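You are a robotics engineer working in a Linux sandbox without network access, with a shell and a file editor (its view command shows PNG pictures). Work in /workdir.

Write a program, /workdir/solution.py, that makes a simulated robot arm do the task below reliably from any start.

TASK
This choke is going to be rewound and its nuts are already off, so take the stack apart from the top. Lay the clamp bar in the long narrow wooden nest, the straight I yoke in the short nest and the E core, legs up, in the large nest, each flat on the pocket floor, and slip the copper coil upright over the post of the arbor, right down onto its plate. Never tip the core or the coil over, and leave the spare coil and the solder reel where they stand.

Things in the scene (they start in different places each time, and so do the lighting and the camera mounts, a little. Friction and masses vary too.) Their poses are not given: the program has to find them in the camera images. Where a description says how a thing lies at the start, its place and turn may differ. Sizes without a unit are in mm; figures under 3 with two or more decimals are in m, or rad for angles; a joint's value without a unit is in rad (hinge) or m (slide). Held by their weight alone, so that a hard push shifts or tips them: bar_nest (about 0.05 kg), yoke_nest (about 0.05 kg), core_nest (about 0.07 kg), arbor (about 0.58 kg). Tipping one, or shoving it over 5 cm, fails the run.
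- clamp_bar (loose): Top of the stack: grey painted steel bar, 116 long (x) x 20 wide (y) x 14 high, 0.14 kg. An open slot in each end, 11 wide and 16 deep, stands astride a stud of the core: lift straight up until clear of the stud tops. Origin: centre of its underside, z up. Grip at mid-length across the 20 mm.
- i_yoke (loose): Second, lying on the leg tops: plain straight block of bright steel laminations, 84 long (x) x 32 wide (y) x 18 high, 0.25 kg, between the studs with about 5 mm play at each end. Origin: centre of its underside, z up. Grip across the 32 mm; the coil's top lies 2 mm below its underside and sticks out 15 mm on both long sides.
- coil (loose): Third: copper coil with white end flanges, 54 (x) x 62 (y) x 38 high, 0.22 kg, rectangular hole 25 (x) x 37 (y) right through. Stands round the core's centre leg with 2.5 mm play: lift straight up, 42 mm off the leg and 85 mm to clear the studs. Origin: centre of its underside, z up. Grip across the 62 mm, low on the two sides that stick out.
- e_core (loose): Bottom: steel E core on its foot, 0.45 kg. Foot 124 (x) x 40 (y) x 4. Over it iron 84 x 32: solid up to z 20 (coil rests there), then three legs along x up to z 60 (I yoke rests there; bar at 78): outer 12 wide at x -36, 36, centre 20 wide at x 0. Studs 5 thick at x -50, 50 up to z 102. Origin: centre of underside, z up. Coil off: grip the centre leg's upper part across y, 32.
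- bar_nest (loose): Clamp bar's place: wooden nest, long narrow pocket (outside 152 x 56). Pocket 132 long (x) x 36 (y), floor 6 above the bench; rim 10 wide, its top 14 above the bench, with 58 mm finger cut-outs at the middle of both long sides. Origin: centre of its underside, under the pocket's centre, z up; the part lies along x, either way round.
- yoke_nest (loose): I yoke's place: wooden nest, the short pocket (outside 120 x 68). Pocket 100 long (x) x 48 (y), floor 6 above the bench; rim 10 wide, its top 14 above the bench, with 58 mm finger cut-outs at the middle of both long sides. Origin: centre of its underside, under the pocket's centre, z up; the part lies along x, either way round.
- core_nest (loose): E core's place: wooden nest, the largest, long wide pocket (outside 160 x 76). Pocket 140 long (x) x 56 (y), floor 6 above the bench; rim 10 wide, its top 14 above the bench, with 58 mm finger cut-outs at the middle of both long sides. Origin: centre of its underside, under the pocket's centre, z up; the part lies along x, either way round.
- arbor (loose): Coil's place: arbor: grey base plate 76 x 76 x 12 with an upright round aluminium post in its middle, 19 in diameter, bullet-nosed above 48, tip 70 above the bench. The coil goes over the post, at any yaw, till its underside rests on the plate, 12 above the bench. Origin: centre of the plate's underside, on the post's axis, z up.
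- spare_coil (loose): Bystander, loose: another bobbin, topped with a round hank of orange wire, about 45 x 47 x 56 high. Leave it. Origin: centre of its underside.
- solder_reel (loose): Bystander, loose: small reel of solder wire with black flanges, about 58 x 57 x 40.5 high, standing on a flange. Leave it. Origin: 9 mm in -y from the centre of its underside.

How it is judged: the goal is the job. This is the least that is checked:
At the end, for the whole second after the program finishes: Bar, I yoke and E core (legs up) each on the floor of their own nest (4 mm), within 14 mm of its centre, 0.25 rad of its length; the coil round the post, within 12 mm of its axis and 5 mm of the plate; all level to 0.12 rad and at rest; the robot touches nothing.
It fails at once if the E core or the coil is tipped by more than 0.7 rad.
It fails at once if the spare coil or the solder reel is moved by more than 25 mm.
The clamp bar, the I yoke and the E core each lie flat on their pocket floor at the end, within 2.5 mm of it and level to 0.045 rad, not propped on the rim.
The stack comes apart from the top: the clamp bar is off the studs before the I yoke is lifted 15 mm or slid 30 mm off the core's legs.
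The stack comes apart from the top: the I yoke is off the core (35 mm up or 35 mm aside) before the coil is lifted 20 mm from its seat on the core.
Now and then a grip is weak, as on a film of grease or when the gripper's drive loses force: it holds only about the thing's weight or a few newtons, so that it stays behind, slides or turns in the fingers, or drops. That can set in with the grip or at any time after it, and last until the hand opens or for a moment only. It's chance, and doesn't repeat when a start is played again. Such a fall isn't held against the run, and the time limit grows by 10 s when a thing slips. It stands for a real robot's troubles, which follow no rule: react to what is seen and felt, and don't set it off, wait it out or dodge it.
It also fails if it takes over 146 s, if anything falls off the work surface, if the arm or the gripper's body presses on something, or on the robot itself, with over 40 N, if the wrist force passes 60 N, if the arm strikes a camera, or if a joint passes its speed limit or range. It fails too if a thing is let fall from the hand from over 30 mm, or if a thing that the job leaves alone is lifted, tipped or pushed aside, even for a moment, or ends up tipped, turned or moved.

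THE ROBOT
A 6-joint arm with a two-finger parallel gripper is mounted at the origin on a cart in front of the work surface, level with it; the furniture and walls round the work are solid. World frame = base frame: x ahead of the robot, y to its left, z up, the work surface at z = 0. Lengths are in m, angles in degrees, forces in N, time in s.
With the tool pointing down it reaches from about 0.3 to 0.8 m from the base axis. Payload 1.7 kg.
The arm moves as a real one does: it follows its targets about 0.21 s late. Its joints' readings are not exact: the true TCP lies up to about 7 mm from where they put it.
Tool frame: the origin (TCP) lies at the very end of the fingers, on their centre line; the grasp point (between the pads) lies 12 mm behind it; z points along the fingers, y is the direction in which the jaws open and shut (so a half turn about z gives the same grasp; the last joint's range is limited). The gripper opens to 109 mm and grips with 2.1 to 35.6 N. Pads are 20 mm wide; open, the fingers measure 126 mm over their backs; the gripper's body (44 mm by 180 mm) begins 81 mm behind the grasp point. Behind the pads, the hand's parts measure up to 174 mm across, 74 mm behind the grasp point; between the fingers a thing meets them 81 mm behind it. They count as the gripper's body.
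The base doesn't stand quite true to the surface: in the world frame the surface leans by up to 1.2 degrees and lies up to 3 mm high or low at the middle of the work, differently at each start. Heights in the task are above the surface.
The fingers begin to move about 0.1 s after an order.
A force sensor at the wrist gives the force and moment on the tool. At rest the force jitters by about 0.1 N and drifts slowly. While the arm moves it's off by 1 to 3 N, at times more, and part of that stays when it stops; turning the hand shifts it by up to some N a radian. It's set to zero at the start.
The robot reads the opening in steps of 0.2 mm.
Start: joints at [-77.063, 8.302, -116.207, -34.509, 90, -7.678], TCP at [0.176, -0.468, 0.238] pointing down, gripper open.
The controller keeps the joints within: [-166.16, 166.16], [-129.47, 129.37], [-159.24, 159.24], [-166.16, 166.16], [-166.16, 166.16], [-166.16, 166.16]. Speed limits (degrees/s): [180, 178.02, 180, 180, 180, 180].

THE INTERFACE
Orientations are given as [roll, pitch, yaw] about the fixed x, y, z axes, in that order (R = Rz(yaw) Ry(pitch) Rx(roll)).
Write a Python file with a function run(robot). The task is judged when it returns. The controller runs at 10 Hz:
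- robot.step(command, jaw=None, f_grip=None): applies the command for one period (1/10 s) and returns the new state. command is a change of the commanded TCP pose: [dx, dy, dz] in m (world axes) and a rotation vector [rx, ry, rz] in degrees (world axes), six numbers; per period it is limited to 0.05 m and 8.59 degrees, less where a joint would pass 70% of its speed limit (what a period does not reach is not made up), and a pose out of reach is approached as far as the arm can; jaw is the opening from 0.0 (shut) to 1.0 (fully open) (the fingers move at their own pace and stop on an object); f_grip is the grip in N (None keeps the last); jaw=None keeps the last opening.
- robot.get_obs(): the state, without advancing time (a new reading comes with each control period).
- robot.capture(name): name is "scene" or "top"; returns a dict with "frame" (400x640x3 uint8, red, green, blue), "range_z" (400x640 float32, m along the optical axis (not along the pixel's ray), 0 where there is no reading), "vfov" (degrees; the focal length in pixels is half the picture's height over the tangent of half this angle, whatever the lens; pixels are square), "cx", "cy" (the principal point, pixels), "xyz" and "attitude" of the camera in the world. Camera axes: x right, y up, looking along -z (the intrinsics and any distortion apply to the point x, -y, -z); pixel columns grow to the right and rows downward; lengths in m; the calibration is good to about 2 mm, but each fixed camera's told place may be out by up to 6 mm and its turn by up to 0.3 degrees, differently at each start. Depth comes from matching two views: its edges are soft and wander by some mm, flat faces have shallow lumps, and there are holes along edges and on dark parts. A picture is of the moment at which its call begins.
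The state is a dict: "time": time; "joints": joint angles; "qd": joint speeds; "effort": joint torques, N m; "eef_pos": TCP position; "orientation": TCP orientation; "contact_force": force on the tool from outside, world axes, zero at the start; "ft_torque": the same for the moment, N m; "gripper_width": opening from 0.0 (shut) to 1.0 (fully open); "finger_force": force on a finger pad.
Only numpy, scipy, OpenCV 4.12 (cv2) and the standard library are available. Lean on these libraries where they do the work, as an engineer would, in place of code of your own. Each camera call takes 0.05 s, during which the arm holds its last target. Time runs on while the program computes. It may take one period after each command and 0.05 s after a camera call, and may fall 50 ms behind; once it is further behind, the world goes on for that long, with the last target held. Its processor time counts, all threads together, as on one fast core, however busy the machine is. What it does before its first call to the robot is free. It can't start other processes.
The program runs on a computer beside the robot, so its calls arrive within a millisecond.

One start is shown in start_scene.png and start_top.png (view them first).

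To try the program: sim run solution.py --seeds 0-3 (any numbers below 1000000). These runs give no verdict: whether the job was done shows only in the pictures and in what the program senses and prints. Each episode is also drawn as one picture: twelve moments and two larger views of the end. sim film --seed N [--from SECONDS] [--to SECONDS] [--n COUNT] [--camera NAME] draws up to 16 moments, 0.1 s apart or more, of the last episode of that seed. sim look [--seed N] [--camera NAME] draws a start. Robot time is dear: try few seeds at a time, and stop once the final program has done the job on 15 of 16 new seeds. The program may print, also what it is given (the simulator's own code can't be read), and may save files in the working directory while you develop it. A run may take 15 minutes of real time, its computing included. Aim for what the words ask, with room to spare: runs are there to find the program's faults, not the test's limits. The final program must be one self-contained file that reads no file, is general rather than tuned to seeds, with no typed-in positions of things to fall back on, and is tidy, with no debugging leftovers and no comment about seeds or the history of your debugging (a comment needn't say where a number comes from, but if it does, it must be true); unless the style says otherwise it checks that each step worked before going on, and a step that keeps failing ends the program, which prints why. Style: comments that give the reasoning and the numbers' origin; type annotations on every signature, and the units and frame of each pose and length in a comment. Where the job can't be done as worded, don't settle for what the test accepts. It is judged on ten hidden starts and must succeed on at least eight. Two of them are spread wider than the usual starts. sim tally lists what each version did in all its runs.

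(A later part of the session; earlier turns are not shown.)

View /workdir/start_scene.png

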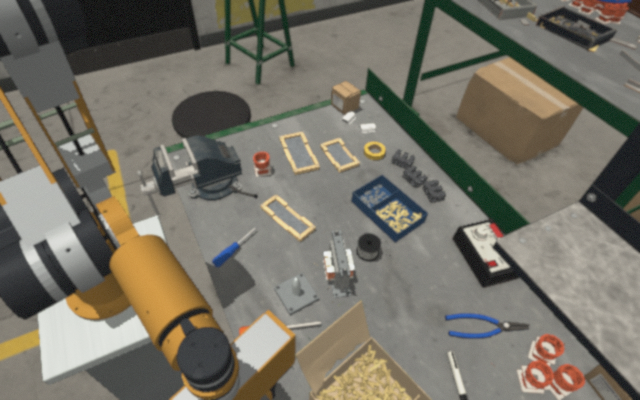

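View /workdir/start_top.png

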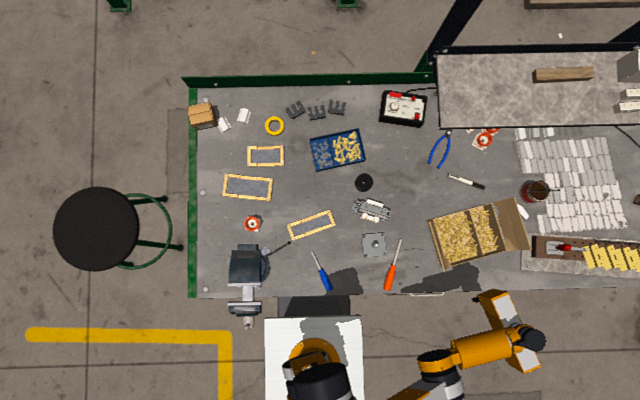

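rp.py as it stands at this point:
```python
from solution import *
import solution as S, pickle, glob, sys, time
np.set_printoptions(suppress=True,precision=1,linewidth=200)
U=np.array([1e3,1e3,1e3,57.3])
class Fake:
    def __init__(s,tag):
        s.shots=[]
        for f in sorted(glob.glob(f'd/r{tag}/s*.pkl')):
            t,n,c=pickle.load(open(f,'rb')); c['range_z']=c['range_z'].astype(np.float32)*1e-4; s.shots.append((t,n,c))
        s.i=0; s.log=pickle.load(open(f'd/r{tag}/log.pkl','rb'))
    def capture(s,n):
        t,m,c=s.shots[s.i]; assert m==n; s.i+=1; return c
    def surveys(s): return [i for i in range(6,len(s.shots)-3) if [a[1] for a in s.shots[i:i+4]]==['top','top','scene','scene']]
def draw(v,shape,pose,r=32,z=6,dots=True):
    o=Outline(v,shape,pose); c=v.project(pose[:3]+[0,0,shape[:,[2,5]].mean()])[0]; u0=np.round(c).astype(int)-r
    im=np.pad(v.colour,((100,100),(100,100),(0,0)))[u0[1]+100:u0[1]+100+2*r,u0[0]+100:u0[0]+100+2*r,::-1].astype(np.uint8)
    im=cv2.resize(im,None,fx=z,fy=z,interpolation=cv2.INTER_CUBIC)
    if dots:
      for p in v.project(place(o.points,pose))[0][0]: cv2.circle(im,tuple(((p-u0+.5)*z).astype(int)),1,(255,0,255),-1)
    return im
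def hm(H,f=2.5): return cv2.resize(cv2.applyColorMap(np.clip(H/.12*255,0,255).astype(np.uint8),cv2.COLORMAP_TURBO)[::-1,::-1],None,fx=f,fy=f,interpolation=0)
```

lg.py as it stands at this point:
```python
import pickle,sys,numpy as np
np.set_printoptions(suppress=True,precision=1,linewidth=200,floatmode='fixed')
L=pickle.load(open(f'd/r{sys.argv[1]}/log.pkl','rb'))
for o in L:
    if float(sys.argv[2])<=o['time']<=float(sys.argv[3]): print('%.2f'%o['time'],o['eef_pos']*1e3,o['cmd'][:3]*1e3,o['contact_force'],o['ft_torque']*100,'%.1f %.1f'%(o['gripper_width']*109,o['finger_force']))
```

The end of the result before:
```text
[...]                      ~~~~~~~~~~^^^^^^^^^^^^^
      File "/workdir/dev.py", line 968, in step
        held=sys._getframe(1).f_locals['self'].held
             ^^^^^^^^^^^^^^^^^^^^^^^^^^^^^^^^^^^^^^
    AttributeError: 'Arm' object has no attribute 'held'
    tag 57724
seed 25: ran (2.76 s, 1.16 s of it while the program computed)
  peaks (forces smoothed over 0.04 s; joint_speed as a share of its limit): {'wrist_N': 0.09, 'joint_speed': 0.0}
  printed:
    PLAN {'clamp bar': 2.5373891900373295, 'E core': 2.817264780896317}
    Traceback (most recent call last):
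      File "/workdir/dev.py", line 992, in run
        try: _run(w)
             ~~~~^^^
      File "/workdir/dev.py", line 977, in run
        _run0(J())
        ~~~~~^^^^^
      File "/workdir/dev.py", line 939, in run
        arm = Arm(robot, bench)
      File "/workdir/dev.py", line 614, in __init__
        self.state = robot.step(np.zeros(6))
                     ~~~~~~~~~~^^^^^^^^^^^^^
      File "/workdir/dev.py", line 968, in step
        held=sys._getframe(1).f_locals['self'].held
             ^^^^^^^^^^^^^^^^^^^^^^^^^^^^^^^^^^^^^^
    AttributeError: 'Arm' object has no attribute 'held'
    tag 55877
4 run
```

```bash
cd /workdir; sed -i "s/held=sys._getframe(1).f_locals\['self'\].held/held=getattr(sys._getframe(1).f_locals['self'],'held',None)/" inj.txt; cat solution.py inj.txt wrap.txt > dev.py; sim run dev.py --seeds 13,17,23,25 | grep -vE "sight|weight|  stack"
```

```text
seed 13: ran (112.51 s, 3.31 s of it while the program computed)
  peaks (forces smoothed over 0.04 s; joint_speed as a share of its limit): {'wrist_N': 26.5, 'joint_speed': 0.48}
  printed:
    PLAN {'I yoke': 4.686817339180925, 'coil': 5.465808079143576}
    clamp bar [ 567.3 -273.9   78.   155.6] 1.5
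       grip 19.9 25.0 [ 0.3 -0.1  0.2] [0.1 0.1 3. ]
       down [ 1.7  0.2  0.6 -0.1] [-2.9 -0.2  9.8]
       home [-2.8 -0.3  6.   0.4] 0.31 0.84 -2.6
       play [6.7 5. ]
    21.0 s: the clamp bar is in its place
    I yoke [ 567.  -273.6   60.   155.4] 21.0
       grip 31.9 25.0 [0.1 0.  0.2] [ 0.1 -0.   3.1]
    INJECT I yoke 32.0 [522. -33.  54.]
    32.6 s: the I yoke slipped out of the fingers
       home [-3.9 -7.3  6.   0.4] 0.36 0.94 -2.4
       play [1.3 2.6]
       guess [ 567.  -273.6   60.   155.4] [ 565.1 -270.7   60.   155.7] 0.36 0.0 -20.7
       guess [505.6 -49.8   4.8  96.8] [509.  -45.5   4.8  99.8] 0.36 0.98 -1.3
       guess [ 339.6 -403.9  100.  -159.8] [ 350.2 -408.4  100.  -159.1] 0.14 0.24 -20.4
    I yoke [509.  -45.5   4.8  99.8] 36.5
       grip 31.9 25.7 [ 2.   0.3 -1.5] [ 0.5 -0.   3.3]
    44.3 s: bad grip on the I yoke (5.1 N lifted, 25 N on the pads); gripping anew
       grip 31.9 26.7 [0.2 1.  2.2] [-0.2 -0.1  3.3]
    47.1 s: bad grip on the I yoke (8.0 N lifted, 25 N on the pads); gripping anew
       grip 31.9 26.1 [1.7 0.4 0.2] [0.1 0.  3.2]
    49.9 s: bad grip on the I yoke (6.5 N lifted, 25 N on the pads); gripping anew
    51.6 s: no good grip on the I yoke
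       home [-2.8 -7.2  6.   0.7] 0.39 0.98 -1.8
       play [1.2 3.5]
       guess [ 567.  -273.6   60.   155.4] [ 565.4 -271.4   60.   156.3] 0.36 0.0 -20.5
       guess [516.7 -48.7   5.7  99.8] [516.6 -46.2   5.7 100.5] 0.39 0.98 -1.6
    I yoke [516.6 -46.2   5.7 100.5] 55.4
       grip 31.9 25.0 [-0.5  0.   0.7] [0.1 0.  3.1]
       down [ 1.  -0.3 -0.6 -0.1] [-2.8  0.8  9.9]
       home [-0.6 -2.5  6.  -0.4] 0.41 0.96 -2.2
       play [5.5 6.6]
    72.2 s: the I yoke is in its place
    coil [ 566.7 -273.8   20.   156.3] 72.2
       grip 62.0 25.0 [-0.1 -0.2  0.2] [-0.2  0.1  6.8]
    INJECT coil 84.6 [ 556. -378.   90.]
    85.2 s: the coil slipped out of the fingers
       home [-2.3 -7.7 12.  83.7] 0.52 0.69 -3.6
    88.8 s: the coil is in its place
    E core [ 566.8 -273.8    0.   155.9] 88.8
       grip 31.9 25.0 [-0.5  0.2  0.3] [-0.1 -0.  32. ]
       down [0.5 0.2 0.8 0.1] [-1.5 -1.7  8.8]
       home [-0.3 -1.9  6.  -0.3] 0.32 0.59 -1.9
       play [6.  7.7]
    110.3 s: the E core is in its place
       home [-2.8  0.   6.   0.6] 0.31 0.86 -2.0
       play [7.  4.8]
       home [-0.6 -1.7  6.   0.1] 0.41 0.96 -2.0
       play [6.4 7. ]
       home [-2.3 -8.  12.  86.7] 0.52 0.69 -2.7
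    All four parts are in their places.
    tag 86229
seed 17: ran (111.98 s, 3.58 s of it while the program computed)
  peaks (forces smoothed over 0.04 s; joint_speed as a share of its limit): {'wrist_N': 11.55, 'joint_speed': 0.48}
  printed:
    PLAN {'coil': 2.019205233119795, 'I yoke': 2.621313580008127}
    clamp bar [ 595.4 -245.    78.    88.6] 1.3
       grip 19.7 25.0 [ 0.4  0.  -0.4] [ 0.1 -0.   3.5]
       down [ 1.3 -0.4  1.7  0.2] [-3.5  1.2 13. ]
       home [-0.8 -1.6  6.   0.4] 0.38 0.96 -2.1
       play [6.4 6.7]
    18.5 s: the clamp bar is in its place
    I yoke [ 595.9 -244.9   60.    89. ] 18.5
       grip 31.9 25.0 [0.3 0.2 0.3] [ 0.1 -0.1  3.5]
    INJECT I yoke 27.8 [ 633. -209.  142.]
    28.4 s: the I yoke slipped out of the fingers
       home [-6.7 -1.6  6.  -4. ] 0.12 0.0 -18.0
       guess [ 595.9 -244.9   60.    89. ] [ 591.8 -242.7   60.    87.4] 0.32 0.0 -20.9
       guess [ 5.526e+02 -1.580e+02  5.000e-01 -1.729e+02] [ 5.506e+02 -1.572e+02  5.000e-01 -1.738e+02] 0.47 0.92 -2.5
    I yoke [ 5.506e+02 -1.572e+02  5.000e-01 -1.738e+02] 32.8
       grip 31.9 25.0 [-0.   0.1  0. ] [0.1 0.1 3.4]
       down [1.5 0.3 0.6 0.1] [-1.5 -0.4  8.4]
       home [ 0.8  5.6  6.  -1. ] 0.37 0.9 -2.3
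       play [2.2 6.1]
    55.4 s: the I yoke is in its place
    coil [ 595.4 -245.2   20.    88.9] 55.4
       grip 62.0 20.4 [ 0.4 -0.4 -1.6] [-0.1  0.1  7.3]
    INJECT coil 64.8 [ 601. -249.  126.]
    65.4 s: the coil slipped out of the fingers
       home [-11.4  -9.5  12.    0.3] 0.25 0.12 -30.3
       guess [ 595.4 -245.2   20.    88.9] [ 594.6 -245.2   20.    91.7] 0.51 0.67 -0.6
       guess [ 595.4 -245.2   60.    88.9] [ 589.  -237.5   60.    91.9] 0.36 0.0 -41.8
    coil [ 594.6 -245.2   20.    91.7] 68.5
       grip 62.0 24.9 [-0.3 -0.2 -0.4] [-0.2  0.1  7.2]
       down [ 1.2 -0.   1.6  0. ] [-1.4 -0.1  8.5]
       home [-0.2  0.2 12.  17.1] 0.53 0.71 -2.8
    91.4 s: the coil is in its place
    E core [ 592.4 -244.4    0.    88.7] 91.4
       grip 31.9 24.9 [-0.5 -0.4  0.9] [ 0.1 -0.  32.5]
       down [ 0.8 -0.7  3.3  0.1] [-2.5  2.1 12.8]
       home [-3.3 -0.2  6.   0.3] 0.34 0.54 -2.4
       play [7.5 4.4]
    109.3 s: the E core is in its place
       home [-0.8 -1.6  6.   0.4] 0.38 0.96 -1.7
       play [6.4 6.7]
       home [ 0.6  5.6  6.  -0.6] 0.38 0.94 -2.0
       play [2.3 6.6]
       home [-0.2  0.2 12.  17.1] 0.52 0.68 -2.8
    All four parts are in their places.
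    tag 33258
seed 23: ran (119.36 s, 4.36 s of it while the program computed)
  peaks (forces smoothed over 0.04 s; joint_speed as a share of its limit): {'wrist_N': 11.78, 'joint_speed': 0.47}
  printed:
    PLAN {'coil': 2.0589783713335374, 'I yoke': 3.156188153243899}
    clamp bar [ 569.2 -296.7   78.    90.7] 1.5
       grip 19.7 25.0 [ 0.2 -0.3  0.1] [ 0.2 -0.4  3.9]
       down [ 1.  -0.9  1.1  0.1] [-3.9  2.3 13.6]
       home [-2.8  0.2  6.   0.4] 0.28 0.91 -1.3
       play [7.6 4.8]
    18.6 s: the clamp bar is in its place
    I yoke [ 569.2 -297.1   60.    90.4] 18.6
       grip 31.9 25.0 [-0.2  0.1  0.1] [ 0.3 -0.2  3.9]
    INJECT I yoke 28.1 [ 647. -199.  126.]
    28.7 s: the I yoke slipped out of the fingers
       home [-4.4 -3.6  6.  -1.9] 0.14 0.02 -16.6
       guess [ 569.2 -297.1   60.    90.4] [ 567.6 -293.4   60.    89.1] 0.33 0.01 -22.1
       guess [ 665.  -179.4   43.    92.2] [ 667.8 -179.    43.    91.2] 0.39 0.81 -2.5
       guess [ 822.6 -247.1   26.8  171. ] [ 828.1 -262.5   26.8  169.7] 0.34 0.32 7.3
    I yoke [ 667.8 -179.    43.    91.2] 33.1
       grip 31.9 25.0 [ 0.2 -0.2  0.5] [ 0.1 -0.6  3.9]
       down [ 1.1 -0.2  3.4  0. ] [-2.3 -0.8  8.1]
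       home [-0.5  0.3  6.   0.3] 0.38 0.95 -1.0
       play [7.7 7.3]
    53.7 s: the I yoke is in its place
    coil [ 569.5 -295.2   20.    90.6] 53.7
       grip 62.0 25.0 [-0.2 -0.1 -0. ] [-0.4 -0.3  7.5]
    INJECT coil 63.5 [ 570. -290.  134.]
    64.0 s: the coil slipped out of the fingers
       home [-7.8 -9.1 12.  90. ] 0.21 0.07 -29.9
       guess [ 569.5 -295.2   20.    90.6] [ 569.2 -295.6   20.    89.4] 0.5 0.72 -1.3
       guess [ 569.5 -295.2   60.    90.6] [ 564.6 -287.4   60.    89.4] 0.36 0.0 -43.7
       guess [ 540.4 -298.2    9.    85.4] [ 558.7 -307.9    9.   156.7] 0.29 0.18 4.4
    coil [ 569.2 -295.6   20.    89.4] 67.0
       grip 62.0 25.0 [-0.  -0.1  0.1] [-0.4 -0.2  7.4]
       down [ 1.4 -0.4  0.1 -0.4] [-0.8  0.1  7.5]
       home [ 0.3 -1.1 12.   4.6] 0.5 0.77 -2.1
    92.2 s: the coil is in its place
    E core [ 569.6 -295.1    0.    90.9] 92.2
       grip 31.9 24.9 [-0.   0.1 -0. ] [-0.2 -0.6 32.7]
    102.1 s: bad grip on the E core (1.8 N lifted, 14 N on the pads); gripping anew
       grip 31.9 25.0 [-0.6  0.9  0.9] [ 0.2 -0.6 32.9]
       down [ 1.  -0.5  1.9 -0.1] [-4.4  0.2 15.8]
       home [ 0.5 -0.8  6.  -1.7] 0.3 0.54 -2.2
       play [6.8 5.5]
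    117.5 s: the E core is in its place
       home [-3.   0.6  6.   0.9] 0.28 0.87 -1.8
       play [7.8 4.1]
       home [-0.5  0.6  6.  -0.3] 0.38 0.94 -2.0
       play [7.3 7.3]
       home [ 0.5 -1.1 12.   4.3] 0.51 0.77 -2.2
    All four parts are in their places.
    tag 57724
seed 25: ran (89.62 s, 3.52 s of it while the program computed)
  peaks (forces smoothed over 0.04 s; joint_speed as a share of its limit): {'wrist_N': 23.48, 'joint_speed': 0.42}
  printed:
    PLAN {'clamp bar': 2.5373891900373295, 'E core': 2.817264780896317}
    clamp bar [ 565.8 -358.9   78.    99.6] 1.8
       grip 19.7 25.0 [0.1 0.1 0.1] [ 0.1 -0.   3. ]
    INJECT clamp bar 10.3 [ 489. -271.  173.]
    10.8 s: the clamp bar slipped out of the fingers
       home [-3.4  1.1  6.  -0.1] 0.17 0.02 -12.8
       guess [ 565.8 -358.9   78.    99.6] [ 555.7 -346.2   78.    99.9] 0.27 0.02 -13.5
       guess [ 565.8 -358.9  102.    99.6] [ 554.1 -351.4  102.    98.6] 0.25 0.0 -39.5
       guess [ 399.8 -251.7    0.   100.8] [ 396.4 -262.1    0.   116.1] 0.39 0.96 -1.6
    clamp bar [ 396.4 -262.1    0.   116.1] 13.4
       grip 19.5 25.0 [ 0.7 -0.3  0.7] [ 0.3 -0.3  9.3]
       down [ 1.3 -0.8  5.5  0.1] [-2.7  2.3 12. ]
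       home [-3.1  0.   6.   0.6] 0.4 0.97 -0.2
       play [6.8 4.5]
    29.7 s: the clamp bar is in its place
    I yoke [ 564.6 -359.7   60.    99.6] 29.7
       grip 31.9 25.0 [0.2 0.2 0.3] [ 0.1 -0.   3.1]
       down [ 1.2 -0.4  0.4 -0.3] [-3.1  1.1 13.3]
       home [-1.7 -2.8  6.   0.3] 0.4 0.97 -0.4
       play [5.7 5.4]
    47.6 s: the I yoke is in its place
    coil [ 564.9 -359.    20.    99.6] 47.6
       grip 62.0 25.0 [-0.1 -0.1  0.1] [0.  0.1 6.9]
       down [0.4 0.  1.5 0. ] [-1.1 -1.3  9.5]
       home [-0.6 -2.3 12.   7.4] 0.54 0.66 -3.1
    72.8 s: the coil is in its place
    E core [ 563.2 -359.5    0.   100.2] 72.8
       grip 31.9 25.0 [0.1 0.4 0.5] [ 0.1  0.  32. ]
    INJECT E core 82.8 [ 598. -321.  171.]
    83.4 s: the E core slipped out of the fingers
       home [-3.7  1.3  6.   2.7] 0.13 0.09 -38.5
       guess [ 563.2 -359.5    0.   100.2] [ 552.1 -344.3    0.    94.1] 0.23 0.28 -17.1
       guess [ 565.9 -294.     0.   108.2] [ 549.1 -306.1    0.    96.1] 0.28 0.34 -13.2
       guess [ 539.1 -347.3    0.    56.8] [ 549.1 -336.2    0.    75.1] 0.24 0.23 -22.1
       guess [285.6 152.6  14.  162.5] [300.4 156.8  14.  150.5] 0.19 0.21 -12.2
    Stopped: the E core is not to be seen upright anywhere
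    tag 55877
seed 13 drawn, picture: /workdir/pics/film_43_13.png
seed 17 drawn, picture: /workdir/pics/film_43_17.png
seed 23 drawn, picture: /workdir/pics/film_43_23.png
seed 25 drawn, picture: /workdir/pics/film_43_25.png
4 run
```

```bash
cd /workdir; cat > t10.py <<'E'
from rp import *
F=Fake('55877'); b=Bench(F); sv=F.surveys(); F.i=sv[-2]; b.survey(); before=b.views; F.i=sv[-1]; b.survey()
p=np.array([.57,-.31,0,1.7])
print([(len(l),l.mean(0)*1e3) for l in new_lumps(b.views,before)])
cv2.imwrite('d/o.png',np.hstack([draw(b.views[0],CORE.shape,p,40,7,False),draw(b.views[1],CORE.shape,p,70,4,False),hm(height_map(b.views,True),560/220)[:560]]))
E
python3 t10.py; python3 lg.py 86229 41 47;python3 lg.py 55877 79 84
```

View /workdir/d/o.png

```text
[(1244, array([ 563.8, -288.9,   23.1])), (142, array([ 532.4, -351.3,   16.8])), (114, array([263.6, 160.8,  45.1]))]
41.08 [505.8 -45.6  47.3] [-0.0  0.0 -4.3] [ 0.7  0.3 -0.2] [-0.7 -0.4 -0.6] 62.0 0.0
41.17 [505.6 -45.6  41.1] [-0.0  0.0 -1.5] [ 0.3  0.4 -0.3] [ 1.7 -0.5 -0.6] 62.0 0.0
41.27 [505.6 -45.5  37.3] [0.0 0.0 0.0] [ 0.3  0.2 -0.3] [-0.4 -0.8 -0.9] 62.0 0.0
41.38 [505.7 -45.5  35.7] [0.0 0.0 0.0] [0.5 0.2 0.1] [ 0.4 -0.9 -0.4] 62.0 0.0
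41.48 [505.9 -45.6  35.3] [0.0 0.0 0.0] [0.3 0.4 0.1] [ 0.5 -1.1 -1.4] 62.0 0.0
41.58 [506.1 -45.6  35.2] [-0.0  0.0 -2.5] [0.1 0.2 0.1] [ 1.0 -0.0 -0.9] 62.0 0.0
41.67 [506.2 -45.6  34.3] [-0.0  0.0 -2.5] [ 0.3  0.2 -0.0] [-0.3 -0.6 -1.5] 62.0 0.0
41.77 [505.9 -45.6  32.1] [-0.0  0.0 -2.5] [0.3 0.6 0.0] [ 0.7 -1.0 -0.5] 62.0 0.0
41.88 [505.5 -45.5  29.4] [-0.0  0.0 -2.5] [0.3 1.0 0.1] [ 0.7 -1.3 -1.0] 62.0 0.0
41.98 [505.2 -45.4  26.7] [-0.0  0.0 -2.5] [0.5 0.5 0.2] [ 1.2  0.1 -0.7] 62.0 0.0
42.08 [505.0 -45.3  24.1] [-0.0  0.0 -2.5] [0.7 0.3 0.1] [ 0.6 -1.3 -1.2] 62.0 0.0
42.17 [504.7 -45.3  21.5] [-0.0  0.0 -2.5] [ 0.4  0.3 -0.3] [ 0.2  0.9 -0.4] 62.0 0.0
42.27 [504.4 -45.2  18.9] [-0.0  0.0 -2.5] [ 0.6  0.3 -0.0] [ 1.1  0.3 -2.0] 62.0 0.0
42.38 [504.1 -45.1  16.3] [-0.0  0.0 -2.5] [ 0.0 -0.0  0.5] [ 1.1 -1.6 -0.6] 62.0 0.0
42.48 [504.2 -45.1  13.8] [-0.0  0.0 -2.5] [0.6 0.2 0.1] [ 0.1 -1.2 -0.5] 62.0 0.0
42.58 [504.8 -45.2  11.7] [0.0 0.0 0.0] [0.4 0.2 0.1] [ 1.0 -1.5 -1.2] 62.0 0.0
42.67 [504.9 -45.3  10.1] [0.0 0.0 0.0] [0.2 0.3 0.3] [ 2.2  0.4 -0.8] 62.0 0.0
42.77 [505.3 -45.3   9.9] [0.0 0.0 0.0] [-1.4  0.9  2.6] [ 6.8 22.0  1.4] 62.0 1.2
42.88 [505.5 -45.4   9.9] [0.0 0.0 0.0] [-1.1  0.6  2.5] [ 6.9 22.6  0.4] 62.0 1.1
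42.98 [505.6 -45.4   9.9] [0.0 0.0 0.0] [-1.4  0.6  2.9] [ 8.7 24.0  0.2] 62.0 1.3
43.08 [505.7 -45.4   9.8] [0.0 0.0 0.0] [-1.4  0.6  3.5] [11.6 26.1  1.4] 62.0 1.6
43.17 [505.7 -45.4   9.8] [0.0 0.0 0.0] [-1.7  0.5  3.7] [ 4.8 27.7 -0.5] 62.0 1.9
43.27 [506.0 -45.4   9.8] [0.0 0.0 0.0] [1.4 0.9 1.3] [  6.2 -26.2  -2.0] 52.3 0.6
43.38 [506.0 -45.4   9.8] [0.0 0.0 0.0] [1.2 0.5 1.1] [  6.3 -23.8  -1.5] 37.2 0.6
43.48 [506.0 -45.4   9.8] [0.0 0.0 0.0] [0.4 0.9 1.8] [ 10.7 -12.4  -1.4] 31.9 25.8
43.58 [506.0 -45.4   9.8] [0.0 0.0 0.0] [0.6 0.9 1.7] [ 10.5 -13.0  -0.6] 31.9 25.7
43.67 [506.0 -45.4   9.8] [ 0.0 -0.0  1.6] [0.5 0.7 1.7] [ 10.3 -13.2  -1.3] 31.9 25.7
43.77 [506.0 -45.4   9.8] [ 0.0 -0.0  2.9] [0.6 0.9 1.5] [  9.2 -13.6  -1.8] 31.9 25.7
43.88 [505.8 -45.4  10.0] [ 0.0 -0.0  1.6] [ 0.5  0.2 -2.2] [ 1.1  0.2 -1.5] 31.9 25.0
43.98 [505.9 -45.4  12.0] [0.0 0.0 0.0] [ 0.2  0.1 -2.3] [-0.6 -0.6 -1.2] 31.9 25.0
44.08 [506.7 -45.5  14.6] [0.0 0.0 0.0] [ 0.3  0.4 -1.7] [ 3.0 -0.1 -1.8] 31.9 25.0
44.17 [506.9 -45.6  15.7] [0.0 0.0 0.0] [ 0.5  0.3 -1.9] [ 2.8 -2.6 -0.9] 31.9 25.0
44.27 [506.3 -45.5  15.6] [0.0 0.0 0.0] [ 0.2  0.2 -2.0] [-0.2 -0.1 -1.4] 31.9 25.0
44.38 [505.9 -45.4  15.4] [-0.0  0.0 -2.5] [-0.1  0.2 -2.2] [ 0.7  0.0 -0.8] 31.9 25.0
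44.48 [505.9 -45.4  15.4] [-0.0  0.0 -2.5] [ 0.2  0.2 -2.1] [ 0.5 -1.2 -0.9] 31.9 25.0
44.58 [505.3 -45.3  14.2] [-0.0  0.0 -1.0] [-0.2  0.3 -2.1] [ 2.2  2.4 -0.4] 31.9 25.0
44.67 [505.1 -45.2  11.9] [0.0 0.0 0.0] [ 0.0  0.2 -1.9] [ 1.1 -0.4 -1.0] 31.9 25.0
44.77 [504.6 -45.2  10.0] [0.0 0.0 0.0] [ 0.0  0.5 -2.1] [ 1.6 -1.4 -0.4] 31.9 25.0
44.88 [505.0 -45.2   9.8] [0.0 0.0 0.0] [-1.2  1.0  1.7] [ 8.6 16.5  0.4] 31.9 27.0
44.98 [505.1 -45.3   9.8] [0.0 0.0 0.0] [-1.4  0.8  2.3] [ 9.6 21.6  0.1] 31.9 27.2
45.08 [505.1 -45.4   9.8] [0.0 0.0 0.0] [-1.5 -0.1  3.7] [-5.2 25.7  0.5] 41.7 1.9
45.17 [505.2 -45.4   9.8] [0.0 0.0 0.0] [-2.0 -0.2  5.2] [-1.8 34.4  0.4] 47.2 2.5
45.27 [505.2 -45.4   9.8] [0.0 0.0 0.0] [-2.3 -0.0  6.0] [-1.2 37.2  0.2] 47.8 2.9
45.38 [505.2 -45.4   9.8] [0.0 0.0 0.0] [-2.3  0.1  6.0] [-3.3 37.7  1.1] 48.0 2.9
45.48 [505.2 -45.4   9.8] [0.0 0.0 0.0] [-2.3 -0.0  5.8] [-2.6 37.5  0.3] 48.0 2.9
45.58 [505.2 -45.4   9.8] [0.0 0.0 0.0] [-2.3 -0.2  5.9] [-2.4 38.1  0.7] 48.0 2.9
45.67 [505.2 -45.4   9.8] [0.0 0.0 0.0] [-2.3 -0.4  6.1] [-1.5 38.4  0.6] 48.0 2.9
45.77 [505.2 -45.4   9.8] [0.0 0.0 0.0] [-2.3 -0.0  5.8] [-1.4 37.7  0.8] 48.0 2.9
45.88 [505.2 -45.4   9.8] [0.0 0.0 0.0] [-2.2 -0.0  6.0] [-2.3 37.9  0.1] 48.0 2.9
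45.98 [505.2 -45.4   9.8] [0.0 0.0 0.0] [-2.4 -0.0  5.9] [-1.5 37.3  0.1] 48.0 2.9
46.08 [505.2 -45.4   9.8] [0.0 0.0 0.0] [-2.3 -0.0  5.9] [-1.8 37.4  1.1] 48.0 2.9
46.17 [505.3 -45.4   9.8] [0.0 0.0 0.0] [1.3 0.8 2.4] [  9.0 -20.3  -1.2] 38.2 0.9
46.27 [505.3 -45.4   9.8] [0.0 0.0 0.0] [-1.9  1.0  7.8] [19.1 37.1 -0.9] 31.9 26.6
46.38 [505.3 -45.4   9.8] [0.0 0.0 0.0] [-2.1  1.0  8.1] [19.7 39.4 -0.7] 31.9 26.7
46.48 [505.3 -45.4   9.8] [ 0.0 -0.0  1.6] [0.6 0.7 5.2] [ 10.0 -12.4  -2.4] 31.9 19.4
46.58 [505.3 -45.4   9.8] [ 0.0 -0.0  2.9] [0.5 0.5 5.0] [  7.7 -14.6  -3.7] 31.9 17.9
46.67 [505.1 -45.3   9.9] [ 0.0 -0.0  1.6] [ 0.5  0.2 -1.2] [-0.4 -8.6 -1.6] 31.9 17.4
46.77 [504.8 -45.3  11.3] [0.0 0.0 0.0] [ 0.6  0.2 -1.9] [ 1.0  0.5 -1.5] 31.9 17.8
46.88 [505.6 -45.5  13.8] [0.0 0.0 0.0] [ 0.4  0.4 -1.8] [ 1.2 -0.8 -1.2] 31.9 17.8
46.98 [505.9 -45.5  15.0] [0.0 0.0 0.0] [ 0.5  0.3 -2.0] [ 1.6 -2.0 -1.9] 31.9 25.0
79.07 [ 566.1 -353.2   37.4] [0.0 0.0 0.0] [-0.0  0.2  0.2] [-0.3 -0.7  0.7] 62.0 0.0
79.17 [ 566.2 -353.2   37.3] [0.0 0.0 0.0] [-0.1  0.2  0.4] [ 0.5 -1.8 -0.1] 62.0 0.0
79.27 [ 566.2 -353.3   37.3] [0.0 0.0 0.0] [-0.3  0.2  0.2] [ 1.3 -0.2 -0.7] 62.0 0.0
79.37 [ 566.2 -353.3   37.2] [0.0 0.0 0.0] [0.0 0.0 0.3] [ 1.0 -0.8 -0.1] 62.0 0.0
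79.47 [ 566.2 -353.3   37.2] [0.0 0.0 0.0] [-0.1 -0.0  0.3] [ 1.3 -0.3  1.0] 62.0 0.0
79.57 [ 566.2 -353.3   37.1] [0.0 0.0 0.0] [-0.3  0.2  0.1] [ 1.5 -0.6 -0.2] 52.3 0.0
79.67 [ 566.3 -353.1   37.1] [0.0 0.0 0.0] [3.9 2.9 1.3] [ 49.4 -67.0   2.5] 37.2 1.3
79.77 [ 566.3 -353.2   37.1] [0.0 0.0 0.0] [ 0.4 -0.1 -0.0] [  3.0 -13.9  -1.2] 31.9 25.0
79.87 [ 566.3 -353.2   37.1] [0.0 0.0 0.0] [-0.0  0.5  0.7] [10.5 -8.5  0.8] 31.9 25.0
79.97 [ 566.3 -353.2   37.1] [0.0 0.0 1.6] [-0.0  0.2  0.7] [ 9.3 -8.9 -0.1] 31.9 25.0
80.07 [ 566.3 -353.2   37.1] [0.0 0.0 2.9] [-0.1  0.4  0.9] [ 9.4 -8.4  0.5] 31.9 25.0
80.17 [ 566.3 -353.2   37.2] [0.0 0.0 1.6] [ 0.9 -0.2 -1.5] [ -2.4 -25.9  -0.9] 31.9 25.0
80.27 [ 565.4 -352.7   37.4] [0.0 0.0 0.0] [-0.2  0.3 -4.9] [ 0.7 -0.2 -0.0] 31.9 24.9
80.37 [ 565.3 -352.6   39.3] [0.0 0.0 0.0] [-0.3  0.3 -5.0] [-0.1 -2.1 -0.4] 31.9 24.9
80.47 [ 565.6 -352.8   41.1] [0.0 0.0 0.0] [-0.2  0.0 -5.0] [-0.0 -2.5 -0.8] 31.9 24.9
80.57 [ 565.7 -352.9   41.9] [0.0 0.0 0.0] [ 0.2  0.1 -4.9] [ 0.6 -1.5  0.5] 31.9 24.9
80.67 [ 565.6 -352.9   42.2] [0.1 0.0 3.7] [ 0.1  0.1 -5.0] [ 0.7 -2.6 -0.4] 31.9 24.9
80.77 [ 565.4 -352.8   43.4] [0.1 0.1 8.2] [ 0.1 -0.0 -5.7] [ 2.1 -2.6  0.7] 31.9 24.9
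80.87 [ 565.3 -352.6   47.5] [0.1 0.1 8.2] [ 0.5 -0.1 -5.8] [ 1.2 -1.4  0.2] 31.9 24.9
80.97 [ 565.3 -352.7   54.6] [0.1 0.0 3.7] [ 0.3  0.2 -4.9] [ 0.4 -3.3  0.6] 31.9 24.9
81.07 [ 565.5 -352.8   61.3] [0.0 0.0 0.0] [ 0.0 -0.1 -4.6] [ 2.2 -0.1  0.0] 31.9 24.9
81.17 [ 566.1 -353.3   65.5] [0.1 0.0 4.5] [ 0.2 -0.3 -4.7] [ 0.0 -5.4 -0.7] 31.9 24.9
81.27 [ 565.8 -353.0   67.5] [ 0.2  0.1 11.8] [ 0.1  0.0 -5.4] [ 0.1 -2.6 -0.1] 31.9 24.9
81.37 [ 565.4 -352.7   72.8] [ 0.3  0.1 16.7] [-0.2  0.4 -6.3] [ 1.2 -1.7 -0.4] 31.9 24.9
81.47 [ 565.9 -353.1   84.7] [ 0.3  0.1 19.1] [ 0.0  0.6 -5.7] [ 1.6 -3.2  0.9] 31.9 24.9
81.57 [ 566.6 -353.7  101.2] [ 0.3  0.1 19.1] [-0.5  0.9 -5.0] [ 0.8 -3.7  0.2] 31.9 24.9
81.67 [ 567.1 -354.0  119.5] [ 0.3  0.1 16.7] [ 0.2  1.0 -5.0] [ 1.0 -1.5 -0.1] 31.9 24.9
81.77 [ 567.5 -354.3  137.7] [ 0.2  0.1 11.8] [-0.4  0.7 -4.0] [ 1.2 -0.9 -1.0] 31.9 24.9
81.87 [ 567.8 -354.6  153.5] [0.1 0.0 4.5] [ 0.3 -0.3 -4.1] [ 1.6 -1.7  0.7] 31.9 24.9
81.97 [ 568.0 -354.7  164.6] [0.0 0.0 0.0] [-0.1  0.1 -4.1] [-2.7  0.3 -0.5] 31.9 24.9
82.07 [ 568.1 -353.9  169.0] [ 0.9  0.9 -0.0] [-0.1  0.5 -4.5] [ 0.2 -2.0 -1.2] 31.9 24.9
82.17 [ 568.2 -352.6  169.4] [ 2.7  2.7 -0.1] [-0.5  0.3 -5.2] [ 0.9 -1.2 -0.0] 31.9 24.9
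82.27 [ 569.6 -350.8  169.9] [ 4.3  4.4 -0.1] [-0.3 -0.1 -5.0] [-0.5  1.3  0.6] 31.9 24.9
82.37 [ 572.7 -348.1  171.5] [ 5.8  6.1 -0.1] [-0.5  0.1 -4.9] [-1.7  0.4 -0.1] 31.9 24.9
82.47 [ 577.4 -343.8  173.7] [ 7.1  7.7 -0.2] [-0.2 -0.5 -4.5] [-1.1  1.1 -0.5] 31.9 24.9
82.57 [ 583.4 -337.8  173.9] [ 8.3  9.2 -0.2] [ 0.1 -0.9 -4.3] [-0.9  1.4  0.1] 31.9 24.9
82.67 [ 590.2 -329.9  172.2] [ 9.3 10.8 -0.2] [-0.8 -0.6 -4.9] [-0.8  0.4  0.5] 31.9 24.9
82.77 [ 598.2 -320.6  170.9] [10.2 12.3 -0.2] [ 0.2  0.0 -4.9] [-1.4  0.0 -0.1] 31.9 24.9
82.87 [ 607.5 -310.0  170.3] [10.8 13.8 -0.3] [ 0.2 -0.2 -5.2] [-2.5 -0.8 -0.2] 31.9 24.9
82.97 [ 618.7 -298.4  171.9] [11.1 15.1 -2.3] [ 0.4  0.2 -0.2] [-0.3 -1.4  1.2] 33.8 0.0
83.07 [ 629.5 -284.8  171.4] [10.0 14.9 -9.0] [-0.2 -0.1 -0.2] [ 0.1 -1.5  0.2] 34.0 0.0
83.17 [ 639.7 -270.1  167.1] [  9.2  14.8 -12.3] [-0.5  0.5  1.7] [ 1.1 -2.4  0.3] 34.0 0.0
83.27 [ 648.3 -254.6  157.5] [  9.0  15.7 -13.1] [0.0 0.6 0.7] [0.7 0.0 0.4] 24.2 0.0
83.37 [ 657.7 -239.5  146.2] [  8.7  16.7 -13.5] [-0.0  0.5  0.4] [ 1.8 -1.2  0.0] 9.4 0.0
83.47 [ 666.4 -223.9  133.7] [0.0 0.0 0.0] [-0.2 -0.3  0.0] [ 4.1 -4.3  0.3] 1.2 0.0
83.57 [ 671.6 -212.9  123.8] [0.0 0.0 0.0] [ 0.7  0.7 -0.4] [ 4.9 -4.6 -0.6] 11.0 0.0
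83.67 [ 673.9 -209.1  120.6] [0.0 0.0 0.0] [-0.4  0.5 -0.3] [ 2.3 -2.7 -0.1] 25.8 0.0
83.77 [ 675.2 -208.6  120.8] [0.0 0.0 0.0] [-0.1  0.3  0.4] [ 0.4 -1.8 -0.1] 41.5 0.0
83.87 [ 675.6 -208.5  120.9] [0.0 0.0 0.0] [-0.1  0.1  0.4] [ 0.6 -1.8 -0.9] 56.8 0.0
83.97 [ 675.8 -208.2  120.5] [0.0 0.0 0.0] [-0.1  0.1  0.3] [ 1.2 -1.0 -0.3] 61.4 0.0
```

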